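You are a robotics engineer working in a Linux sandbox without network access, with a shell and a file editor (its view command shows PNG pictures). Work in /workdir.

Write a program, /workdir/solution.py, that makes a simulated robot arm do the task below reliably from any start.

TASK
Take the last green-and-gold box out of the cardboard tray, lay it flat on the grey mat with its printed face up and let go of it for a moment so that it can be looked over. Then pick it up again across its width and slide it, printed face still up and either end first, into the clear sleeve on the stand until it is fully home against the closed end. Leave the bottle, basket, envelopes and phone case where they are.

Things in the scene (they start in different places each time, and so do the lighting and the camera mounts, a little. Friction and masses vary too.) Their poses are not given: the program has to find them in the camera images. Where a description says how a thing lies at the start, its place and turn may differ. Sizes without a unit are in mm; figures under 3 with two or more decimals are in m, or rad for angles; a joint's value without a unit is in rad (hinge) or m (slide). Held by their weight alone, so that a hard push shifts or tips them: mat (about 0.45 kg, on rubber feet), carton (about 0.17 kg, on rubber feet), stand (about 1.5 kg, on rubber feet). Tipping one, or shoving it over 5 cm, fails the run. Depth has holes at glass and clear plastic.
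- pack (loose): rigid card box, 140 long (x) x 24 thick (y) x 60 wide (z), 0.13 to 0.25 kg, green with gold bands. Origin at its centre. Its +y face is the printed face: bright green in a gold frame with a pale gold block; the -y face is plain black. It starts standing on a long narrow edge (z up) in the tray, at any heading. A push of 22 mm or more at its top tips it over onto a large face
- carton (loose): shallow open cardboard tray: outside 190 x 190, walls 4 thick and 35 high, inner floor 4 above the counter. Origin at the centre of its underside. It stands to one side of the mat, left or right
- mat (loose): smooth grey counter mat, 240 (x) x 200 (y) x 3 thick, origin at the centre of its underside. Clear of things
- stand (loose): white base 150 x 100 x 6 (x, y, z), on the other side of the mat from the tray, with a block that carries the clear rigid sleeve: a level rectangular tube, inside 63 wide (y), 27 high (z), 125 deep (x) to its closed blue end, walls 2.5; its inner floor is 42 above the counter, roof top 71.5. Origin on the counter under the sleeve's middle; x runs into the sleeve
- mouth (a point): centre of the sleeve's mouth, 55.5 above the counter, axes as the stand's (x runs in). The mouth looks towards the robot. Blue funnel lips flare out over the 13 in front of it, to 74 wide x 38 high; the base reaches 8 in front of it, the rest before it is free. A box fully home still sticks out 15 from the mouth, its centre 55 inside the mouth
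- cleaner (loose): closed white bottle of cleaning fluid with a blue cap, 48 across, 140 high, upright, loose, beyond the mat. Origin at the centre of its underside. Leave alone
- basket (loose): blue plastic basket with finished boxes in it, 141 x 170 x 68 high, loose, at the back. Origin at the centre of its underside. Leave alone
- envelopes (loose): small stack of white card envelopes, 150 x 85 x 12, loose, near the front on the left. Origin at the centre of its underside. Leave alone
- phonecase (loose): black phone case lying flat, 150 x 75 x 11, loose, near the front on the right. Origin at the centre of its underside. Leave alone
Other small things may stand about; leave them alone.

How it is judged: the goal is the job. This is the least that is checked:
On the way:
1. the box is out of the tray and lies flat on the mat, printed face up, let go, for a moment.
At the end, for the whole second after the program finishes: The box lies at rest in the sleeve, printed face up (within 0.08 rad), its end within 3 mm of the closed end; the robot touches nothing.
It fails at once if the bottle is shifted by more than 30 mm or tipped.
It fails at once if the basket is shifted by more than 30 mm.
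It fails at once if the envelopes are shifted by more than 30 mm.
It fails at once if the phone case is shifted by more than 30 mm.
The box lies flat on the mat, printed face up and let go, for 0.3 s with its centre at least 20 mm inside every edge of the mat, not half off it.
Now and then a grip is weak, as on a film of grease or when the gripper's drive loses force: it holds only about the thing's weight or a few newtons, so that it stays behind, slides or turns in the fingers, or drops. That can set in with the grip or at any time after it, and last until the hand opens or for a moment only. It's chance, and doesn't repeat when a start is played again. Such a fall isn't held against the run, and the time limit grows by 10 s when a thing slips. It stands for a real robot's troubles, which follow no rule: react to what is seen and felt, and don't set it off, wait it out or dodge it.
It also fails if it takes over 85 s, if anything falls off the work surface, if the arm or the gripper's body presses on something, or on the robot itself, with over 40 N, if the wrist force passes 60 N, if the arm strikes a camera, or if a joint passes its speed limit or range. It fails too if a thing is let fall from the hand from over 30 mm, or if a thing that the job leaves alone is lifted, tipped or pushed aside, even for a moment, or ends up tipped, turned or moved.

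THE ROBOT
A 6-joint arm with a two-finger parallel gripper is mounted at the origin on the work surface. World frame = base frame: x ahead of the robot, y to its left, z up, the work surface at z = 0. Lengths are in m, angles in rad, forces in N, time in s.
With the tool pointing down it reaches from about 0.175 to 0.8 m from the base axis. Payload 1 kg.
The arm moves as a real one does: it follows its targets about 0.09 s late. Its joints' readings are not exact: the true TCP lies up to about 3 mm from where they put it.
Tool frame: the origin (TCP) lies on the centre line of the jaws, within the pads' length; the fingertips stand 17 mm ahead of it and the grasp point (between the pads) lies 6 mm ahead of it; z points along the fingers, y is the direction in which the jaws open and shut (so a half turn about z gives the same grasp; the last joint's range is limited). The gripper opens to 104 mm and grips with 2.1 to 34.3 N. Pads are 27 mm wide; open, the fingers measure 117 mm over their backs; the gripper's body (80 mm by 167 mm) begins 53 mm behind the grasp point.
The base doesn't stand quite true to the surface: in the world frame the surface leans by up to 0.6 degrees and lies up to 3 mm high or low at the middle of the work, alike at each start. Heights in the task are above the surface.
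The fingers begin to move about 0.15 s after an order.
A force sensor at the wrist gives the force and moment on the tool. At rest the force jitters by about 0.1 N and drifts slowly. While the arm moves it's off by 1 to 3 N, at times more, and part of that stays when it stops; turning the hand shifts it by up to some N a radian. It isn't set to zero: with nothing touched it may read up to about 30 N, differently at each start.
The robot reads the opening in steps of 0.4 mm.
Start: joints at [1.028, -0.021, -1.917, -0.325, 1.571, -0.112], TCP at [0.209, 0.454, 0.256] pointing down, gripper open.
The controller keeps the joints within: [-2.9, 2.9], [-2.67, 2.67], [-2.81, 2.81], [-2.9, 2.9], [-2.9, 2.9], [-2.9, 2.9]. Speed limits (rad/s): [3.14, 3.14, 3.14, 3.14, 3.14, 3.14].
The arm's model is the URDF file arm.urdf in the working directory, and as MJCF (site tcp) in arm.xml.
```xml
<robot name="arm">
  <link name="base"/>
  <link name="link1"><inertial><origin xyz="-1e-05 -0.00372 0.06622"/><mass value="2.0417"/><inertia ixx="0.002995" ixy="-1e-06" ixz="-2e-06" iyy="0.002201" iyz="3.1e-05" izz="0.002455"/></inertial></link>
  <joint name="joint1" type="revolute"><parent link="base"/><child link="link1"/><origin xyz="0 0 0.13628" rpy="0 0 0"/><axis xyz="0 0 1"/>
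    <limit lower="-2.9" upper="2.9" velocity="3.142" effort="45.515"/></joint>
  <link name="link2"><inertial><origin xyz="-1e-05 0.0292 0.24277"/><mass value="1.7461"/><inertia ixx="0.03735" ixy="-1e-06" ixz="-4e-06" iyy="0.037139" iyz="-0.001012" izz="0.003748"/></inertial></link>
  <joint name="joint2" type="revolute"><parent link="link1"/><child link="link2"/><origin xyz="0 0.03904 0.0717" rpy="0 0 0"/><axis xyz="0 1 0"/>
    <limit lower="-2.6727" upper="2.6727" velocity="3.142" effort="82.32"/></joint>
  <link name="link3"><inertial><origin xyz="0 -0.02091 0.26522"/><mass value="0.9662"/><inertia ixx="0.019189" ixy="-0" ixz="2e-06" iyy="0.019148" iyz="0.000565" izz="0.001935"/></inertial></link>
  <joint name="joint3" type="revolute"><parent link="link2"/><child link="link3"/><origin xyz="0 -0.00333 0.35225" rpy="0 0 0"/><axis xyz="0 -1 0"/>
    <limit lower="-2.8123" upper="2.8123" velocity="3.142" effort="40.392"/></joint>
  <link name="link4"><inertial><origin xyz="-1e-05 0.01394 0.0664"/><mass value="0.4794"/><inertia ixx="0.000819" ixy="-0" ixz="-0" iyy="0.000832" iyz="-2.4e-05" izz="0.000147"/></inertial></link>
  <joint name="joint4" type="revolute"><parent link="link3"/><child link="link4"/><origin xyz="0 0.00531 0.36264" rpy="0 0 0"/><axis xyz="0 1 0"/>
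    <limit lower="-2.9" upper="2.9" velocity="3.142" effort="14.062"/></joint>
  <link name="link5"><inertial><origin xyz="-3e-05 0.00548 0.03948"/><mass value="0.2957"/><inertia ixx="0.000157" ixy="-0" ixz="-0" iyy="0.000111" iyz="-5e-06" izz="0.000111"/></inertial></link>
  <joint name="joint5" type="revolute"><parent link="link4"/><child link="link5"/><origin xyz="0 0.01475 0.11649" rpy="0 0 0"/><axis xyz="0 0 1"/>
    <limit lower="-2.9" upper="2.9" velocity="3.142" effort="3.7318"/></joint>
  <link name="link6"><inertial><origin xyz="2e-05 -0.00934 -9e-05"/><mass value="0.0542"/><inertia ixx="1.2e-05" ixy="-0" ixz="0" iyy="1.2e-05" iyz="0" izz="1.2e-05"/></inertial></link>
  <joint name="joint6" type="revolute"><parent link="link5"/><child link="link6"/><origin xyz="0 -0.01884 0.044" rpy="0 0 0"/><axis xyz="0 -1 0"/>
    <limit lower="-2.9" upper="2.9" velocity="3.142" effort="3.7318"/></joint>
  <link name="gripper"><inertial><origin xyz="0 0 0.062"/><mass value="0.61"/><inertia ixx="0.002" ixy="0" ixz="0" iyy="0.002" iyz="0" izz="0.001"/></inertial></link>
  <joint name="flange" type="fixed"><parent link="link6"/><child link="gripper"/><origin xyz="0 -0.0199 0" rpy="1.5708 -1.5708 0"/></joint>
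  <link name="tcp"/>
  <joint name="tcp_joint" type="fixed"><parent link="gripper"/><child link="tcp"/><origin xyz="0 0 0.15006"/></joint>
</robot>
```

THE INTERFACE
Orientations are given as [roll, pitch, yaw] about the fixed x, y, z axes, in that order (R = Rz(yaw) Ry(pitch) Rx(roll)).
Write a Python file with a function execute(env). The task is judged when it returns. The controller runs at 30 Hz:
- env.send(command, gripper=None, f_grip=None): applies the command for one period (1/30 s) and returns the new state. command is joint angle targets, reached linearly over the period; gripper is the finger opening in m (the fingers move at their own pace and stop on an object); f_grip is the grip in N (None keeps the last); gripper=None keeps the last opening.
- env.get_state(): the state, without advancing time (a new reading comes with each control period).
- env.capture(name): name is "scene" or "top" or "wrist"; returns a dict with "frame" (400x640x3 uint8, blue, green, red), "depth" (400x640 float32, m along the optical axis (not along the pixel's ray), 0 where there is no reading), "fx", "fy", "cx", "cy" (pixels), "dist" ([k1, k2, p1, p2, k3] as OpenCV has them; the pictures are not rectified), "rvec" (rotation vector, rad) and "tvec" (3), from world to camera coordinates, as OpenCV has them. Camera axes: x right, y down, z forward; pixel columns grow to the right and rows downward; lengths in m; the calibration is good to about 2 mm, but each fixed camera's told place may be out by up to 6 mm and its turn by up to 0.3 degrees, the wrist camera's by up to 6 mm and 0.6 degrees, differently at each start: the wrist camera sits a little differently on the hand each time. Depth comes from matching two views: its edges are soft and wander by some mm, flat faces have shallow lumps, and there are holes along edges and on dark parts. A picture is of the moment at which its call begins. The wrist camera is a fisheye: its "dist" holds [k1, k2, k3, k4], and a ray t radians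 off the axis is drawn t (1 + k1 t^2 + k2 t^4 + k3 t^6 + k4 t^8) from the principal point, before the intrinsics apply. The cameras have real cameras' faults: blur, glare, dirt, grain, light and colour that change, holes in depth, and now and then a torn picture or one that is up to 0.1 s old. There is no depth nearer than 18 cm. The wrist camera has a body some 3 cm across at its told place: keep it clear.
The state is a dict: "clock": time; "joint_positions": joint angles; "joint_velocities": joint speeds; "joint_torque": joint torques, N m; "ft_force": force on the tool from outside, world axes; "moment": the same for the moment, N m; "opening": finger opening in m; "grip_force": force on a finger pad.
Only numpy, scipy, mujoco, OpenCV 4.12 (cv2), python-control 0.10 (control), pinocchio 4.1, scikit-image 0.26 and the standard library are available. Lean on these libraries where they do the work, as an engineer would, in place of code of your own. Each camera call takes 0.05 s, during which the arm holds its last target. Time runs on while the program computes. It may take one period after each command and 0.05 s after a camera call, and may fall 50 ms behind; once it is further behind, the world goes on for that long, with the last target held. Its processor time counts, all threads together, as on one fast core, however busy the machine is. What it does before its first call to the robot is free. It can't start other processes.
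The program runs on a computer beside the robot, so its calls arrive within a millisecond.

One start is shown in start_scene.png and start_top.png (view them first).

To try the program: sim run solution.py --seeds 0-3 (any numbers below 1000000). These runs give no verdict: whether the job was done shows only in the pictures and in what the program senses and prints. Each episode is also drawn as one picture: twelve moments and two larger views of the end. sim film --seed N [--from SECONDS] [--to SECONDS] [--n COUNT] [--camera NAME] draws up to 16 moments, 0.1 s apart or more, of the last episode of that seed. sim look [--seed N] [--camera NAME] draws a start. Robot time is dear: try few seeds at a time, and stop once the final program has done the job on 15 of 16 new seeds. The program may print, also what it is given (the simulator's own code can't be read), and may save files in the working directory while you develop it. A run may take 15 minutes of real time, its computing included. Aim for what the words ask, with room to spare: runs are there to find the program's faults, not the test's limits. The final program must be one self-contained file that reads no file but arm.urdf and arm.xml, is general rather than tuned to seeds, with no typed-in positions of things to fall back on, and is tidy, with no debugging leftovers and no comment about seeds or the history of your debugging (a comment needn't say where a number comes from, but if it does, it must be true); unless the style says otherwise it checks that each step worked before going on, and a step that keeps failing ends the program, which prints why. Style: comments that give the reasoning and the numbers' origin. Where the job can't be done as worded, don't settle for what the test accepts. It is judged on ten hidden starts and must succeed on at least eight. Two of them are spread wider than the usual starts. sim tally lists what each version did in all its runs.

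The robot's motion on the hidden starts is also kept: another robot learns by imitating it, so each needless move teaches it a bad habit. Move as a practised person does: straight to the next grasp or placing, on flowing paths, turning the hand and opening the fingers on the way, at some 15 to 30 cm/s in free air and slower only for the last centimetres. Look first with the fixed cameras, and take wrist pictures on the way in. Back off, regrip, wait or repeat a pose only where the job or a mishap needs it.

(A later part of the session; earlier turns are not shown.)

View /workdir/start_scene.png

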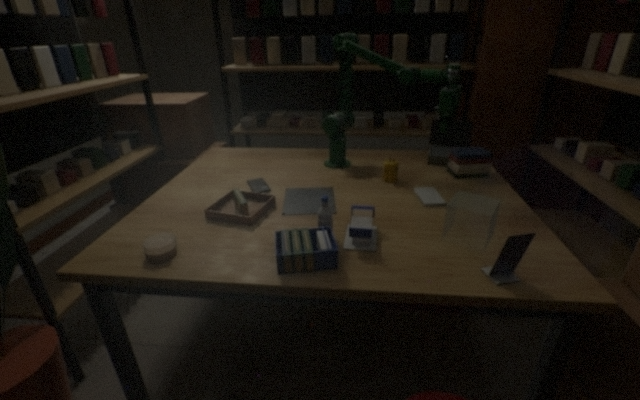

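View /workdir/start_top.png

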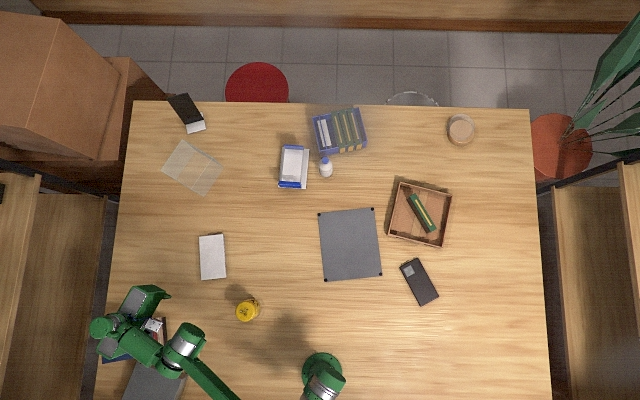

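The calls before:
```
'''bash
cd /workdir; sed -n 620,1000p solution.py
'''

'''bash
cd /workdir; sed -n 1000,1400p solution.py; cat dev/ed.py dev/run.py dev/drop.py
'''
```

```text
        line = arrive[0] - leave[-1]
        sideways = np.array([-line[1], line[0], 0]) / (np.hypot(line[0], line[1]) + 1e-9)
        detours = sorted(itertools.product(spread(0.2, 0.04), (0, 0.03, 0.07, 0.12, 0.17)),
                         key=lambda d: abs(d[0]) + 1.5 * d[1])
        best, best_cost = None, np.inf
        for aside, lift in detours:
            cost = abs(aside) + 1.5 * lift
            if cost >= best_cost:
                break
            candidate = [*leave, moved(middle, aside * sideways + [0, 0, lift]), *arrive]
            path = Path(candidate)
            poses = path.at(np.linspace(0, path.length, int(path.length / 0.015) + 3)[1:-1])
            cost += 10 * path.length * self.crowding(poses, points).mean()
            if cost < best_cost:
                best, best_cost = candidate, cost
        return best

    def resting(self, place, height, yaw):
        """The upper face of a box of this height that rests level on whatever is there."""
        place = np.r_[place[:2], 0]
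        floor = (MAT_TOP if self.inside(self.mat, place, *MAT_HALF) else
                 TRAY_FLOOR if self.inside(self.tray, place, 0.095, 0.095) else 0.0)
        return self.level(place, floor + height, yaw)

    def on_mat(self, top):
        """With its centre 40 mm inside the edges (20 are asked for), and lying level."""
        return bool(self.inside(self.mat, top[:3, 3], *(MAT_HALF - 0.04))) and top[2, 2] > 0.995

    def mat_places(self, yaws):
        """Frames of the upper face for laying the box wholly on the mat, each with a cost that
        grows away from the middle and from the sleeve's direction; cheapest first."""
        places = []
        for x, y, turn in itertools.product(spread(0.04, 0.02), spread(0.05, 0.025), yaws):
            centre = apply(self.mat, np.array([x, y, 0]))
            top = self.level(centre, MAT_TOP + THICK, heading(self.lip) + np.radians(turn))
            if self.inside(self.mat, apply(top, rect(-70, 70, 30)), *(MAT_HALF - 0.005)).all():
                places.append((np.hypot(x, y) + 0.001 * abs(turn), top))
        return sorted(places, key=lambda place: place[0])

    def best_mat_place(self, yaws, crowding):
        """The place on the mat for which its own cost plus `crowding(top)` is least."""
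        best, best_cost = None, np.inf
        for cost, top in self.mat_places(yaws):
            if cost >= best_cost:
                break
            cost += 0.5 * crowding(top)
            if cost < best_cost:
                best, best_cost = top, cost
        return best

    def find_box(self, view, near):
        """The box however it lies, from a wrist picture's depth; None if it does not show."""
        cloud = view.cloud(2)
        usable = (np.linalg.norm(cloud[..., :2] - near[:2], axis=-1) < 0.35) & (cloud[..., 0] > 0.15)
        points, colour = cloud[usable], cv2.blur(view.colour, (3, 3))[::2, ::2][usable]
        if len(points) < 1000:
            return None
        height = points[:, 2] - self.surface(points)
        height -= np.median(height)  # most of the picture is counter
        # The box is higher than the phone case and the envelopes, not brown like the tray, and
        # not where the map has something else.
        chosen = ((height > 0.017) & (height < 0.15) & (warmth(colour) < np.median(warmth(colour)) - 0.2)
                  & (self.widened[self.cells(points)][:, 1] < TRAY_WALL + 0.015))
        points = points[chosen]
        if len(points) < 60:
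            return None

        # RANSAC for the largest face that looks more up than sideways.
        picks = points[np.random.default_rng(0).integers(len(points), size=(300, 3))]
        normals = np.cross(picks[:, 1] - picks[:, 0], picks[:, 2] - picks[:, 0])
        normals /= np.linalg.norm(normals, axis=1, keepdims=True) + 1e-12
        close = np.abs(points @ normals.T - (picks[:, 0] * normals).sum(1)) < 0.003
        face = points[close[:, (close.sum(0) * (np.abs(normals[:, 2]) > 0.68)).argmax()]]
        face = face[np.linalg.norm(face - np.median(face, 0), axis=1) < 0.11]
        if len(face) < 40:
            return None
        along, _, normal = np.linalg.svd(face - face.mean(0), full_matrices=False)[2]
        normal = normal * np.sign(normal[2])
        top = np.eye(4)
        top[:3] = np.c_[along, np.cross(normal, along), normal, face.mean(0)]
        low, high = np.percentile(apply(np.linalg.inv(top), face)[:, :2], [2, 98], axis=0)
        top = top @ shift(*(low + high) / 2)

        length, width = high - low
        on_edge = width < 0.036

        # A box that is as good as level gets its height from what it rests on.  A narrow face
        # gives its roll only roughly.
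        if np.arccos(normal[2]) < (0.25 if on_edge else 0.07) and abs(along[2]) < 0.06:
            resting = self.resting(top[:3, 3], WIDTH if on_edge else THICK, heading(top))
            if abs(resting[2, 3] - top[2, 3]) < 0.009:
                top = resting
        box = Box(top, EDGE_FACE if on_edge else PRINTED_FACE)
        box.top, score = match_face(view, box, (0.06, 0.02), spread(12, 4), 0.002)
        if score > 0.5:
            return box
        middle = view.rectify(top, (-0.05, -0.02), (0.05, 0.02), 0.004).astype(float)
        green = (middle[..., 1] > 1.25 * middle[..., 2] + 3).mean()
        if abs(length - LENGTH) < 0.025 and abs(width - WIDTH) < 0.015 and green < 0.15:
            return Box(top, BLACK_FACE)
        return None


# ------------------------------------------------------------------------------------------ arm

class Arm:
    """Smooth Cartesian motion on top of the joint-target interface."""
    TOOL = shift(z=GRASP_AHEAD_OF_TCP, roll=np.pi)  # the tool frame in the hand's frame

    def __init__(self, env):
        folder = os.path.dirname(os.path.abspath(globals().get("__file__", "arm.xml")))
        path = "arm.xml" if os.path.exists("arm.xml") else os.path.join(folder, "arm.xml")
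        self.model = mujoco.MjModel.from_xml_path(path)
        self.data = mujoco.MjData(self.model)
        self.env = env
        self.state = env.get_state()
        self.joints = np.array(self.state["joint_positions"], float)
        self.pose = hand_pose(self.hand())  # as commanded
        self.speed = 0.0
        self.opening, self.grip = FULL_OPEN, FULL_GRIP
        self.holding = None  # the width of what the fingers should have between them
        self.forces = [np.array(self.state["ft_force"])]

    def tool(self, joints):
        self.data.qpos[:] = joints
        mujoco.mj_kinematics(self.model, self.data)
        return np.r_[np.c_[self.data.site_xmat[0].reshape(3, 3), self.data.site_xpos[0]], [[0, 0, 0, 1]]]

    def hand(self):
        """Where the hand is now, by the joints' readings."""
        return self.tool(self.env.get_state()["joint_positions"]) @ np.linalg.inv(self.TOOL)

    def solve(self, pose):
        """Inverse kinematics by damped Newton steps from the last target."""
        goal, joints, jacobian = frame(pose) @ self.TOOL, self.joints.copy(), np.zeros((6, 6))
        for _ in range(8):
            now = self.tool(joints)
            error = np.r_[goal[:3, 3] - now[:3, 3], cv2.Rodrigues(goal[:3, :3] @ now[:3, :3].T)[0].ravel()]
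            if np.abs(error).max() < 2e-5:
                break
            mujoco.mj_comPos(self.model, self.data)
            mujoco.mj_jacSite(self.model, self.data, jacobian[:3], jacobian[3:], 0)
            joints += jacobian.T @ np.linalg.solve(jacobian @ jacobian.T + 1e-5 * np.eye(6), error)
        if np.abs(error).max() > 0.005 or (np.abs(joints) > self.model.jnt_range[:, 1] - 0.03).any():
            raise GiveUp("the arm cannot reach the pose that the next step needs")
        return joints

    def step(self, pose):
        """Command a pose: one period, or more if a joint would be too fast."""
        goal = self.solve(pose)
        count = max(1, int(np.ceil(np.abs(goal - self.joints).max() / JOINT_STEP)))
        for joints in np.linspace(self.joints, goal, count + 1)[1:]:
            self.state = self.env.send(joints, self.opening, self.grip)
            self.forces.append(np.array(self.state["ft_force"]))
        self.joints, self.pose = goal, np.array(pose)
        if self.holding and self.state["opening"] < self.holding - 0.006:
            self.holding, self.speed = None, 0.0
            raise Mishap("the box slipped out of the fingers")

    def wait(self, seconds):
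        self.speed = 0.0
        for _ in range(round(seconds / PERIOD)):
            self.step(self.pose)

    def stop(self):
        """Stop where the hand is, rather than go on to the target that it lags behind."""
        here = pose_of(self.hand())
        self.speed = 0.0
        self.step(np.r_[here[:3], self.pose[3:]])

    def timed(self, points, slow=(), end_speed=0.0):
        """Poses along a spline, one a period, each with the distance left and the speed.  `slow`
        holds (distance from the end, speed) limits.  The start speed is the present one."""
        path = Path(points)
        length = path.length
        along = np.linspace(0, length, max(8, int(length / 0.001)))
        coarse = np.linspace(0, length, max(4, int(length / 0.005)))
        bend = np.linalg.norm(np.diff(path_steps(path.at(coarse)), axis=0), axis=1) / coarse[1] ** 2
        limit = np.minimum(FREE_SPEED, np.sqrt(1.0 / (np.interp(along, coarse[1:-1], bend) + 1e-6)))
        for distance, speed in slow:
            limit = np.where(length - along <= distance, np.minimum(limit, speed), limit)
        limit[0], limit[-1] = min(limit[0], self.speed), min(limit[-1], end_speed)
        ramp = 2 * ACCELERATION * along
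        squared = np.minimum.accumulate(limit ** 2 - ramp) + ramp
        squared = np.minimum.accumulate((squared + ramp)[::-1])[::-1] - ramp
        speeds = np.sqrt(np.maximum(squared, 1e-8))
        times = np.r_[0, np.cumsum(2 * along[1] / (speeds[1:] + speeds[:-1]))]
        ticks = np.linspace(0, times[-1], max(1, round(times[-1] / PERIOD)) + 1)[1:]
        done = np.interp(ticks, times, along)
        return zip(path.at(done), length - done, np.interp(ticks, times, speeds))

    def follow(self, points, slow=(), end_speed=0.0):
        """Move along a spline, yielding the distance left after each period."""
        for pose, left, self.speed in self.timed(points, slow, end_speed):
            self.step(pose)
            yield left

    def move(self, points, slow=(), end_speed=0.0):
        for _ in self.follow(points, slow, end_speed):
            pass

    def force(self, samples=2):
        """The wrist force, averaged.  It has an unknown offset: only changes mean anything."""
        return np.mean(self.forces[-samples:], axis=0)

    def close_on(self, width):
        self.opening, self.grip = 0.0, FULL_GRIP
        for _ in range(30):
            before = self.state["opening"]
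            self.wait(PERIOD)
            if self.state["grip_force"] > 1.5 and abs(self.state["opening"] - before) < 0.0006:
                break
        if abs(self.state["opening"] - width) > 0.004:
            raise Mishap(f"the fingers closed to {self.state['opening'] * 1000:.0f} mm, "
                         f"not {width * 1000:.0f}")
        self.holding = width

    def release(self, opening):
        """Open, and wait until the fingers are 2 mm clear of the box."""
        clear = min(opening, self.state["opening"] + 0.004) - 0.0005
        self.holding, self.opening = None, opening
        for _ in range(15):
            if self.state["opening"] >= clear:
                break
            self.wait(PERIOD)


# ------------------------------------------------------------------------------------------ job

class Job:
    def __init__(self, env):
        self.env = env
        self.arm = Arm(env)
        top, side, wrist = (View(env, name) for name in ("top", "scene", "wrist"))
        # The wrist camera's frame in the hand's, as told and (once a gripped box has shown the
        # difference) as it is.
        self.told_mount = self.mount = relative(self.arm.hand(), wrist.camera)
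        self.scene = Scene(top, side)
        self.box = self.scene.box  # where it lies or last lay
        self.box.printed_side = sum(printed_side_evidence(v, self.box.top) for v in (top, side))
        self.judge_side(wrist)
        self.held = None           # the box's upper face in the hand's frame, while it is gripped
        self.end_for_end = False   # which way its print points in the hand
        self.looked_over = False   # it has lain on the mat, printed face up and let go
        self.depth = None          # how far it is in the sleeve, once it is left there

    def run(self):
        mishaps, lost = 0, False
        while True:
            try:
                if lost:
                    self.recover()
                    lost = False
                if self.depth is not None:
                    self.push_home()
                    return
                if self.box.face is EDGE_FACE:
                    self.lay_down()
                elif self.box.face is BLACK_FACE:
                    self.turn_over()
                elif self.looked_over or self.scene.on_mat(self.box.top):
                    self.feed_sleeve()
                else:
                    self.pick_up(0.0)
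                    self.put_on_mat()
            except Mishap as mishap:
                mishaps, lost = mishaps + 1, True
                print(f"{self.arm.state['clock']:.1f} s: {mishap}")
                if mishaps > MAX_MISHAPS or self.arm.state["clock"] > LAST_START:
                    raise GiveUp(f"{mishaps} steps went wrong; the last: {mishap}")

    def wrist_view(self):
        """A wrist picture and the hand's frame at its moment, which may be 0.1 s ago."""
        view = View(self.env, "wrist")
        hand = view.camera @ np.linalg.inv(self.told_mount)
        view.camera = hand @ self.mount
        return view, hand

    # ---- picking up

    def grasp_on(self, top, back, pitch, depth):
        return hand_pose(top @ shift(x=-back, z=-depth, pitch=pitch))

    def choose_grasp(self, pitch, backs):
        """Which end of the box the camera is to be over, how far behind the centre and how deep
        to grip, and how wide to open: the first of each, unless something is in the way."""
        on_edge = self.box.face is EDGE_FACE
        depths = [EDGE_DEPTH] if on_edge else [FLAT_DEPTH, FLAT_DEPTH - 0.007]
        openings = [0.064, 0.052] if on_edge else [FULL_OPEN, 0.076]
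        options = []
        for box, b, depth, opening in itertools.product((self.box, self.box.turned()), backs,
                                                        depths, openings):
            grasp = self.grasp_on(box.top, b, pitch, depth)
            cost = (self.scene.crowding(grasp, hand_points(opening))[0]
                    + 0.1 * abs(grasp[3] - heading(self.scene.lip)) + 0.02 * abs(grasp[3] - self.arm.pose[3])
                    + 5 * abs(b - backs[0]) + 20 * (depths[0] - depth) + 5 * (openings[0] - opening))
            options.append((cost, box, b, depth, opening))
        return min(options, key=lambda option: option[0])[1:]

    def pick_up(self, pitch, backs=(0.0, -0.02, 0.02, -0.04, 0.04), leave=()):
        """Go to the box, take a wrist picture on the way down to correct the aim, and grip it."""
        arm = self.arm
        self.box, back, depth, opening = self.choose_grasp(pitch, backs)
        box = self.box
        up = box.top[:3, 2]
        grasp = self.grasp_on(box.top, back, pitch, depth)
        hover = moved(grasp, 0.05 * up)
        far = np.linalg.norm(hover[:2] - arm.pose[:2]) > 0.15
        arrive = [moved(hover, (0.06 if far else 0.025) * up), hover]
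        if far:
            points = self.scene.route([arm.pose, *leave], arrive, hand_points(opening))
        else:
            points = [arm.pose, *leave, *arrive]

        side_look = None
        if box.face is EDGE_FACE and abs(box.printed_side) < 0.6:
            side_look = self.best_side_look(points)
            if side_look is None:
                # The direct way shows neither large face, so swing in from the robot's side.
                across = box.top[:3, 1] * np.sign(box.top[:2, 1] @ (arm.pose[:2] / 2 - hover[:2]))
                points = [arm.pose, moved(hover, 0.26 * across + [0, 0, 0.1]), *arrive]
                side_look = self.best_side_look(points)
        for left in arm.follow(points, end_speed=NEAR_SPEED):
            if far or left < 0.12:
                arm.opening = opening
            if side_look is not None and left <= side_look:
                self.judge_side(self.wrist_view()[0])
                side_look = None

        if box.face is not BLACK_FACE:
            self.refine_box()
        grasp = self.grasp_on(box.top, back, pitch, depth)
        rest = arm.force(4)
        descent = [arm.pose, moved(arm.pose, -0.008 * up), moved(grasp, 0.025 * up), grasp]
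        for _ in arm.follow(descent, [(1, NEAR_SPEED), (0.008, 0.05)]):
            if (arm.force() - rest) @ up > 6:
                arm.stop()
                raise Mishap("the fingers met something on the way down")
        arm.close_on(THICK if box.face is EDGE_FACE else WIDTH)
        self.held = relative(frame(grasp), box.top)

    def refine_box(self):
        """Check that the expected face is up, and where exactly."""
        for _ in range(3):
            top, score = match_face(self.wrist_view()[0], self.box, 0.027, spread(9, 3), 0.0015)
            if score > 0.5:
                self.box.top = top
                self.scene.register(top)
                self.looked_over |= self.box.face is PRINTED_FACE and self.scene.on_mat(top)
                return
            self.arm.wait(0.1)
        raise Mishap("the box does not lie as expected")

    def judge_side(self, view):
        """Add what a wrist picture tells of the printed side.  The box's top is found in it first:
        the hand may hide it, and at a glancing angle a small error of place matters."""
        top, score = match_face(view, self.box, 0.03, spread(4, 4), 0.003)
        if score > 0.5:
            self.box.printed_side += printed_side_evidence(view, top)

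    def best_side_look(self, points):
        """The distance from the end of an approach at which the wrist camera best sees a large
        face of the standing box; None if it never sees one well."""
        best, best_view = None, 0.0
        for pose, left, _ in list(self.arm.timed(points))[::3]:
            hand = frame(pose)
            eye = (hand @ self.told_mount)[:3, 3]
            sight = (self.box.top[:3, 3] - eye) @ hand[:3, :3]
            # The picture reaches 33 deg ahead; 35 deg behind, the gripper's body hides it.
            exposure = abs(side_exposure(eye, self.box.top))
            if -0.5 < sight[0] / -sight[2] < 0.5 and exposure > 0.35:
                view = exposure / np.linalg.norm(sight)
                if view > best_view:
                    best, best_view = left, view
        return best

    # ---- putting down

    def carried_points(self):
        return np.vstack([hand_points(self.arm.holding), box_points(self.held, self.arm.holding)])
```

```text

    def carry_down_to(self, goal, lift, doubt=0.004):
        """Lift the box by `lift`, carry it over and lower it until it is felt to rest."""
        arm = self.arm
        leave = [arm.pose, raised(arm.pose, lift)]
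        arrive = [raised(goal, max(0.05, leave[-1][2] - goal[2])), raised(goal, 0.025)]
        points = self.scene.route(leave, arrive, self.carried_points())
        arm.move(points, end_speed=NEAR_SPEED)
        self.lower_to(goal, doubt)

    def lower_to(self, goal, doubt):
        """Lower the box until it is felt to rest, which should be within `doubt` of `goal`."""
        arm = self.arm
        rest, threshold = arm.force(6), 2.5
        slow = [(1, NEAR_SPEED), (2 * doubt - 0.001, TOUCH_SPEED)]
        for _ in range(2):
            for left in arm.follow([arm.pose, raised(goal, -doubt)], slow):
                # The reading is less steady while the arm brakes.
                if arm.force(1)[2] - rest[2] > threshold + (2.5 if left > 2 * doubt else 0):
                    break
            arm.stop()
            if arm.pose[2] - goal[2] < doubt + 0.003:
                break
            # It touched early, so it has moved in the fingers: grip lightly and let the
            # counter push it back level.
            arm.grip, threshold = 3.0, 7.0
            arm.wait(0.25)

    def lay_down(self):
        """From standing on its edge to lying on the mat, printed face up."""
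        arm = self.arm
        self.pick_up(0.0)
        # A positive roll leans the box towards -y, which must be the black side.
        side = 1 if self.box.printed_side > 0 else -1
        to_pivot = self.held @ shift(y=-side * THICK / 2, z=-WIDTH)

        def leaning_pose(top):
            pivot = top @ shift(y=side * WIDTH / 2, z=-THICK, roll=side * LEAN)
            return hand_pose(pivot @ np.linalg.inv(to_pivot))

        def crowding(top):
            pose = leaning_pose(top)
            poses = [raised(pose, 0.005), moved(pose, 0.04 * frame(pose)[:3, 2]),
                     self.grasp_on(top, GRIP_BACK, PITCH, FLAT_DEPTH)]
            return self.scene.crowding(poses, hand_points(FULL_OPEN)).max()

        top = self.scene.best_mat_place(spread(45, 15), crowding)
        self.carry_down_to(leaning_pose(top), 0.075)

        # The box's upper edge slides down the lower pad as it opens.  The hand draws back 5 mm
        # meanwhile, so that the edge leaves the fingertip some 13 mm above the mat.
        start, outward = arm.pose, frame(arm.pose)[:3, 2]
        arm.holding, self.held = None, None
        for share in np.linspace(0, 1, 17)[1:]:
            arm.opening = THICK + (FULL_OPEN - THICK) * min(1.0, 1.3 * share)
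            arm.step(moved(start, 0.005 * share ** 2 * outward))
        arm.speed = 0.02
        self.box = Box(top, PRINTED_FACE)
        self.feed_sleeve(leave=[moved(arm.pose, 0.05 * outward)])

    def put_on_mat(self):
        """Set a box that is held across its width flat on the mat."""
        def placing_pose(top):
            return hand_pose(top @ np.linalg.inv(self.held))

        top = self.scene.best_mat_place(
            spread(45, 15), lambda t: self.scene.crowding(placing_pose(t), hand_points(FULL_OPEN))[0])
        self.carry_down_to(placing_pose(top), 0.075, doubt=0.008)
        self.let_go(Box(top, self.box.face))

    def let_go(self, box):
        self.arm.release(FULL_OPEN)
        self.held, self.box = None, box
        self.arm.move([self.arm.pose, raised(self.arm.pose, 0.035)], end_speed=NEAR_SPEED)

    def turn_over(self):
        """Black face up: stand the box on end, swing the open hand over and lay it down again."""
        arm = self.arm
        # Gripped 30 mm from the end that comes up, the box clears the gripper's body.
        back, quarter, swing_to = 0.04, np.pi / 2, np.radians(-42)
        self.pick_up(PITCH, [back])

        def plan(top):
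            """The box is stood on end near the front of where it is to lie."""
            upright = top @ shift(x=0.03, z=LENGTH / 2 - THICK, pitch=quarter) @ shift(z=THICK / 2)
            stand = hand_pose(upright @ np.linalg.inv(self.held))
            # The second grip is nearer the face that ends on top, to keep the tips off the mat.
            regrip = hand_pose(upright @ shift(x=-back, z=FLAT_DEPTH - 0.003 - THICK))
            regrip = np.r_[regrip[:3], stand[3], 0, swing_to]
            printed = upright @ shift(z=-THICK, pitch=np.pi)
            held = relative(frame(regrip), printed)
            return stand, regrip, held, hand_pose(top @ np.linalg.inv(held))

        def crowding(top):
            stand, regrip, _, flat = plan(top)
            return self.scene.crowding([stand, regrip, flat], hand_points(0.08)).max()

        top = self.scene.best_mat_place(spread(120, 30), crowding)
        stand, regrip, held, flat = plan(top)
        self.carry_down_to(stand, 0.11, doubt=0.01)
        arm.release(0.084)
        arm.move([arm.pose, regrip])
        arm.close_on(WIDTH)
        self.held, self.box = held, Box(top, PRINTED_FACE)
        # Turning sweeps the box's lower corner 3 mm down, so it is lifted a little first.
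        halfway = (raised(regrip, 0.02) + raised(flat, 0.09)) / 2
        arm.move([arm.pose, raised(regrip, 0.025), halfway, raised(flat, 0.06), raised(flat, 0.025)],
                 end_speed=NEAR_SPEED)
        self.lower_to(flat, doubt=0.01)
        self.let_go(self.box)

    # ---- the sleeve

    def as_held(self, pattern):
        return pattern.end_for_end() if self.end_for_end else pattern

    def see_held_box(self):
        """A wrist picture, its hand frame, and the held box's frame in the hand as it shows."""
        for _ in range(2):  # a second try, in case the picture is torn
            view, hand = self.wrist_view()
            fits = []
            for pivot in (0.0, 0.17, -0.17):
                guess = hand @ shift(pitch=pivot) @ self.held
                ways = (HELD_PRINT, HELD_PRINT.end_for_end())
                tries = [view.match(pattern, guess, 0.012, [0], 0.002) for pattern in ways]
                way = int(tries[1][1] > tries[0][1])
                fits.append((*view.align(ways[way], tries[way][0]), way))
                if fits[-1][1] > 0.85:
                    break
            top, score, way = max(fits, key=lambda fit: fit[1])
            if score > 0.7:
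                self.end_for_end = bool(way)
                return view, hand, relative(hand, top)
        raise Mishap("the box has turned or slid far in the fingers")

    def measure_grip(self, on_mat=False):
        """Update `held` and the camera's mount from a wrist picture.  Returns the picture and
        whether the box has slipped.

        The jaws centre and square the box, so if it seems to be aside or turned, the camera is.
        The same goes for its height while it still lies on the mat.
        """
        view, hand, seen = self.see_held_box()
        x, y, z, yaw, _, pitch = pose_of(relative(self.held, seen))
        actual = self.held @ shift(x=x, z=0 if on_mat else z)
        self.mount = actual @ relative(self.held @ shift(x, y, z, yaw), self.mount)
        view.camera = hand @ self.mount
        if on_mat:
            self.held = actual
            return view, False
        # The pitch reads up to 2 deg wrong, which is 2.5 mm at the ends; the funnel takes more.
        slipped = max(abs(x), abs(z) + abs(pitch) * LENGTH / 2) > 0.0035
        if slipped:
            self.held = actual @ shift(pitch=pitch)
        return view, slipped

    def feeding_pose(self, depth):
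        """The hand's pose when the box's nose is `depth` inside the mouth."""
        top = self.scene.lip @ shift(x=depth - LENGTH / 2, z=THICK / 2 - LIP_PLANE)
        return hand_pose(top @ np.linalg.inv(self.held))

    def feed_sleeve(self, leave=()):
        """Grip the flat box and slide it into the sleeve as far as the fingers can go."""
        arm, scene = self.arm, self.scene
        self.pick_up(PITCH, [GRIP_BACK, GRIP_BACK + 0.02, GRIP_BACK + 0.04], leave)
        if not self.looked_over:
            self.put_on_mat()
            return
        self.measure_grip(scene.on_mat(self.box.top))

        # The hand curves into line with the sleeve and has the box's nose 25 mm from the lips
        # when the funnel is looked at.
        line_up = [self.feeding_pose(-LIP - gap) for gap in (0.055, 0.025)]
        lift = max(line_up[0][2] - arm.pose[2], 0.04)
        if scene.inside(scene.tray, arm.pose[:3], 0.15, 0.15):
            lift += 0.03
        arm.move(scene.route([arm.pose, raised(arm.pose, lift)], line_up, self.carried_points()),
                 end_speed=0.06)

        for _ in range(5):
            view, slipped = self.measure_grip()
            # The hand can make up for a slip if the pads still have 10 mm of the box.
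            in_box = pose_of(np.linalg.inv(self.held))
            if abs(in_box[5] - PITCH) > 0.3 or in_box[2] > TIP - 0.007 or in_box[0] > 0.006:
                raise Mishap("the box has slipped too far in the fingers")
            seen, score = view.match(MOUTH, scene.lip, 0.024, spread(3, 1.5), 0.001)
            if score > 0.55:
                # The lip is short, so for the direction the top camera's view of the whole
                # sleeve counts as much.
                scene.lip = scene.level(seen[:3, 3], MOUTH_HEIGHT + LIP_PLANE,
                                        (heading(seen) + heading(scene.lip)) / 2)
                if not slipped and self.slide_in():
                    break
            arm.move([arm.pose, self.feeding_pose(-LIP - 0.025)], [(1, NEAR_SPEED)])
            arm.wait(0.1)
        else:
            raise Mishap("the box would not enter the sleeve")

        arm.wait(0.1)
        depth = self.depth_in_sleeve()
        if depth is None or depth < LEAST_DEPTH:
            raise Mishap("the box slid back in the fingers instead of into the sleeve")
        arm.release(WIDTH + 0.026)
        self.held, self.depth = None, depth

    def slide_in(self):
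        """Feed the box in, giving way to side forces.  False if it is blocked on the way."""
        arm, axes = self.arm, self.scene.lip[:3, :3]
        finger_corner = apply(np.linalg.inv(self.held), np.array([PAD_HALF, 0, -TIP]))
        depth = LENGTH / 2 - max(finger_corner[0], 0.012) - LIP - LIP_GAP
        points = [arm.pose, moved(arm.pose, 0.004 * axes[:, 0]), self.feeding_pose(-LIP - 0.008),
                  self.feeding_pose(-LIP), self.feeding_pose(depth)]
        rest, give = arm.force(8), np.zeros(3)
        for pose, left, arm.speed in arm.timed(points, [(1, 0.06)]):
            arm.step(moved(pose, axes @ give))
            force = (arm.force() - rest) @ axes
            if -force[0] > 6:  # well short of sliding the 1.5 kg stand
                arm.stop()
                return left < 0.008
            # 0.05 mm a period for each newton above the noise: stable at some 5 N/mm.
            give[1:] += 5e-5 * (force[1:] - np.clip(force[1:], -1.5, 1.5))
            give = np.clip(give, -0.006, 0.006)
        return True

    def depth_in_sleeve(self):
        """How far the box's nose is inside the mouth, by one picture of both; None if it is not
        lying in line with the sleeve."""
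        for _ in range(2):
            view = self.wrist_view()[0]
            lip, lip_score = view.match(MOUTH, self.scene.lip, 0.02, [0], 0.001)
            half_in = lip @ shift(z=THICK / 2 - SLEEVE_PLAY / 2 - LIP_PLANE)
            top, score = view.match(self.as_held(SLEEVED_PRINT), half_in, (0.075, 0.003), [0], 0.001)
            if lip_score > 0.6 and score > 0.45:
                return relative(lip, top)[0, 3] + LENGTH / 2
        return None

    def pushing_poses(self):
        """From behind the box to 12 mm past home.  Less than half in, the box sags by the
        sleeve's play and its rear end rises as it goes in.  Friction that held it down would
        wedge it, and the arm's flex dips the fingers, so they start low and rise faster than it."""
        def at(depth, drop=0.0):
            return hand_pose(self.scene.lip @ shift(x=depth - LENGTH - FINGER_FRONT, pitch=PITCH,
                                                    z=THICK / 2 - FLAT_DEPTH - LIP_PLANE - drop))

        start, end = self.depth - 0.012, at(SLEEVE_DEPTH + 0.012)  # the camera may be 6 mm out
        if self.depth > LENGTH / 2:
            return [at(start), end]
        sag = SLEEVE_PLAY * (LENGTH - self.depth) / self.depth
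        return [at(start, sag + 0.016), at(self.depth + 0.02, 0.003), at(self.depth + 0.045), end]

    def push_home(self):
        """Go behind the box, narrow the fingers and push until the closed end is felt."""
        arm, forward = self.arm, self.scene.lip[:3, 0]
        for limit in (4.5, 8.0, 11.0):
            behind, *onward = self.pushing_poses()
            from_above = [raised(behind, 0.07)] if arm.pose[2] - behind[2] > 0.04 else []
            for left in arm.follow([arm.pose, *from_above, behind]):
                if left < 0.008:  # they begin to close 0.15 s later, when they are past the box
                    arm.opening = 0.034
            arm.wait(0.1)

            rest, felt = arm.force(3), False
            for left in arm.follow([arm.pose, *onward], [(1, 0.07), (0.018, TOUCH_SPEED)]):
                # A sagging box takes up to 3 N more.
                if (rest - arm.force(1)) @ forward > limit + (3 if left > 0.06 else 0):
                    felt = True
                    break
            arm.stop()
            depth = self.depth_in_sleeve()
            # The touch says that it has stopped, the picture that it did not jam on the way.
            if felt and depth is not None and depth > SLEEVE_DEPTH - 0.004:
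                away = moved(arm.pose, -0.03 * forward)
                arm.move([arm.pose, away, raised(away, 0.04)])
                return
            self.depth = max(depth or 0, self.depth)
        raise Mishap("the box would not go fully home")

    # ---- after a mishap

    def recover(self):
        """Put the box down if it is still held; otherwise look for it from above."""
        arm, scene = self.arm, self.scene
        arm.wait(0.1)
        if arm.holding:
            self.put_down_nearby()
            return
        if self.held is not None:
            self.box.top = frame(arm.pose) @ self.held
        elif self.depth is not None:
            self.box.top = scene.lip
        near = self.box.top[:3, 3]
        self.held, self.depth = None, None
        arm.release(max(0.064, min(FULL_OPEN, arm.state["opening"] + 0.02)))

        for height, draw_back in ((0.14, 0.03), (0.24, 0.07), (0.24, -0.07)):
            bearing = np.arctan2(near[1], near[0])
            yaw = np.clip(arm.pose[3], bearing - 2, bearing + 2)
            look = hand_pose(scene.level(near, height, yaw) @ shift(x=-draw_back))
            arm.move([arm.pose, raised(arm.pose, max(0.0, 0.8 * (look[2] - arm.pose[2]))), look])
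            arm.wait(0.1)
            if scene.inside(scene.lip, near, 0.13, 0.04):
                depth = self.depth_in_sleeve()
                if depth is not None and depth > 0.015:
                    self.depth = depth
                    return
            for _ in range(2):
                view = self.wrist_view()[0]
                box = scene.find_box(view, near)
                if box is not None:
                    if box.face is EDGE_FACE:
                        # It most likely still faces as it did; the cameras may overrule that.
                        box.printed_side = (np.clip(self.box.printed_side, -0.15, 0.15)
                                            * (box.top[:3, 1] @ self.box.top[:3, 1])
                                            + printed_side_evidence(view, box.top)
                                            + printed_side_evidence(View(self.env, "scene"), box.top))
                    self.box = box
                    return
        raise GiveUp("the box is nowhere to be seen")

    def put_down_nearby(self):
        """Lower a badly held box at the nearest clear spot on the way back to the mat."""
        arm, scene = self.arm, self.scene
        nose = relative(scene.lip, frame(arm.pose) @ self.held @ shift(x=LENGTH / 2))[:2, 3]
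        if nose[0] > -LIP - 0.02 and abs(nose[1]) < 0.03:
            arm.move([arm.pose, moved(arm.pose, (-LIP - 0.025 - nose[0]) * scene.lip[:3, 0])],
                     [(1, NEAR_SPEED)])
        here = frame(arm.pose) @ self.held
        points = np.vstack([self.carried_points(), hand_points(FULL_OPEN)])
        for share in np.linspace(0, 1, 13):
            top = scene.resting(here[:3, 3] + share * (scene.mat[:3, 3] - here[:3, 3]), THICK, heading(here))
            goal = hand_pose(top @ np.linalg.inv(self.held))
            if scene.crowding(raised(goal, 0.003), points)[0] < 0.1:
                break
        if share > 0:
            arm.move(scene.route([arm.pose], [np.r_[goal[:2], arm.pose[2], goal[3:]]], points))
        self.lower_to(goal, doubt=0.008)
        self.let_go(Box(top, self.box.face))


def execute(env):
    try:
        Job(env).run()
        print("The box is home in the sleeve.")
    except GiveUp as reason:
        print(f"Stopped: {reason}.")
s=open('/workdir/solution.py').read()
def r(a,b):
    global s
    assert s.count(a)==1,(s.count(a),a)
    s=s.replace(a,b)
def between(a,b,new):
    global s
    i=s.index(a);j=s.index(b,i);s=s[:i]+new+s[j:]
def save(): open('/workdir/solution.py','w').write(s)
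# development wrapper: runs solution.py and records what it sensed
import pickle,time,traceback,numpy as np,sys
src=open('/workdir/solution.py').read()
import types
S=types.ModuleType('sol');sys.modules['sol']=S;exec(compile(src,'solution.py','exec'),S.__dict__)
np.set_printoptions(precision=1,suppress=True,linewidth=200,floatmode='fixed')
class Env:
    def __init__(s,e): s.e=e;s.L={'s':[],'c':[],'m':[]}
    def get_state(s): return s.e.get_state()
    def send(s,q,g=None,f=None):
        st=s.e.send(q,g,f);s.L['s'].append((np.array(q),g,f,st));return st
    def capture(s,n):
        st=s.e.get_state();c=s.e.capture(n);s.L['c'].append(('',n,c,st));return c
def execute(env,hook=None):
    E=Env(env);out=[]
    def T(): return E.L['s'][-1][3]['clock'] if E.L['s'] else 0
    names={id(v):k for k,v in S.__dict__.items() if isinstance(v,S.Pattern)}
    om=S.View.match
    def m(s,p,g,*a,**k):
        r=om(s,p,g,*a,**k);d=S.pose_of(S.relative(g,r[0]))
        out.append(f"{T():5.2f}    #{len(E.L['c'])-1} {names.get(id(p),'rev'):12} {r[1]:.2f} d {d[:2]*1e3} {np.degrees(d[3]):.2f}");return r
    S.View.match=m
    def wrap(c,n):
        f=getattr(c,n)
        def w(s,*a,**k):
            out.append(f'{T():5.2f} {n}');r=f(s,*a,**k)
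            if n in('depth_in_sleeve','slide_in','judge_side','lower_to'):out.append(f'{T():5.2f}   {n} -> {r} side {s.box and s.box.printed_side} z {(s.arm.pose[2]-a[0][2])*1e3 if len(a) and hasattr(a[0],"shape") else 0:.1f}')
            if n=='recover':out.append(f'   found {names.get(id(s.box.face))} {S.pose_of(s.box.top)*[1e3,1e3,1e3,57.3,57.3,57.3]} side {s.box.printed_side} depth {s.depth}')
            return r
        setattr(c,n,w)
    for n in 'pick_up judge_side lower_to lay_down put_on_mat turn_over feed_sleeve slide_in depth_in_sleeve push_home recover put_down_nearby'.split():wrap(S.Job,n)
    oa=S.View.align
    def al(s,p,g):
        r=oa(s,p,g);out.append(f"{T():5.2f}    align {r[1]:.2f}");return r
    S.View.align=al
    osee=S.Job.see_held_box
    def see(s):
        r=osee(s);out.append(f"{T():5.2f}    held {S.pose_of(S.relative(s.held,r[2]))*[1e3,1e3,1e3,57.3,57.3,57.3]}");return r
    S.Job.see_held_box=see
    oro=S.Scene.route
    def ro(s,l,a,p):
        r=oro(s,l,a,p);c=s.crowding(S.Path(r).at(np.arange(.01,S.Path(r).length,.02)),p);out.append(f"{T():5.2f}    route {(r[len(l)]-(l[-1]+a[0])/2)[:3]*1e3} crowd {''.join(str(min(9,int(np.ceil(x*9)))) for x in c)}");return r
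    S.Scene.route=ro
    if hook:hook(S,E)
    try:S.execute(E)
    except Exception:traceback.print_exc(file=sys.stdout)
    name='r_%d'%(time.time_ns()//1000%10**9);E.L['log']=out
    g=np.array([[x[3]['clock'],x[3]['grip_force'],x[3]['opening'],x[1],x[2]] for x in E.L['s']]);w=(g[:,3]==0)&(g[:,4]>30)&(g[:,1]<28)&(np.r_[0,0,g[:-2,1]]>30)
    print('grip dips at',g[w,0]);print(name);print('\n'.join(o for o in out if (' #' not in o or float(o.split()[3])>.45 and 'HELD' not in o) and (' 0.00    #' not in o or 'SIDE' in o or 'rev' in o or 'EDGE' in o)))
    E.L['c']=E.L['c'][:24];pickle.dump(E.L,open(f'/workdir/dev/data/{name}.pkl','wb'))
exec(open('/workdir/dev/run.py').read().replace('def execute(','def run('))
WIDTH=float(open('/workdir/dev/which').read().split()[0]);LO,HI=map(float,open('/workdir/dev/which').read().split()[1:])
def hook(S,E):
    rng=np.random.default_rng();tau=rng.uniform(LO,HI);st={'t':None,'n':0};o=E.send;print('drop after',round(tau,2))
    def send(q,g=None,f=None):
        s=E.get_state()
        if st['t'] is None and s['grip_force']>25 and abs(s['opening']-WIDTH)<.003: st['t']=s['clock']
        if st['t'] and s['clock']>st['t']+tau-.15 and st['n']<7: st['n']+=1;g=WIDTH+.004
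        return o(q,g,f)
    E.send=send
def execute(env): run(env,hook)
```

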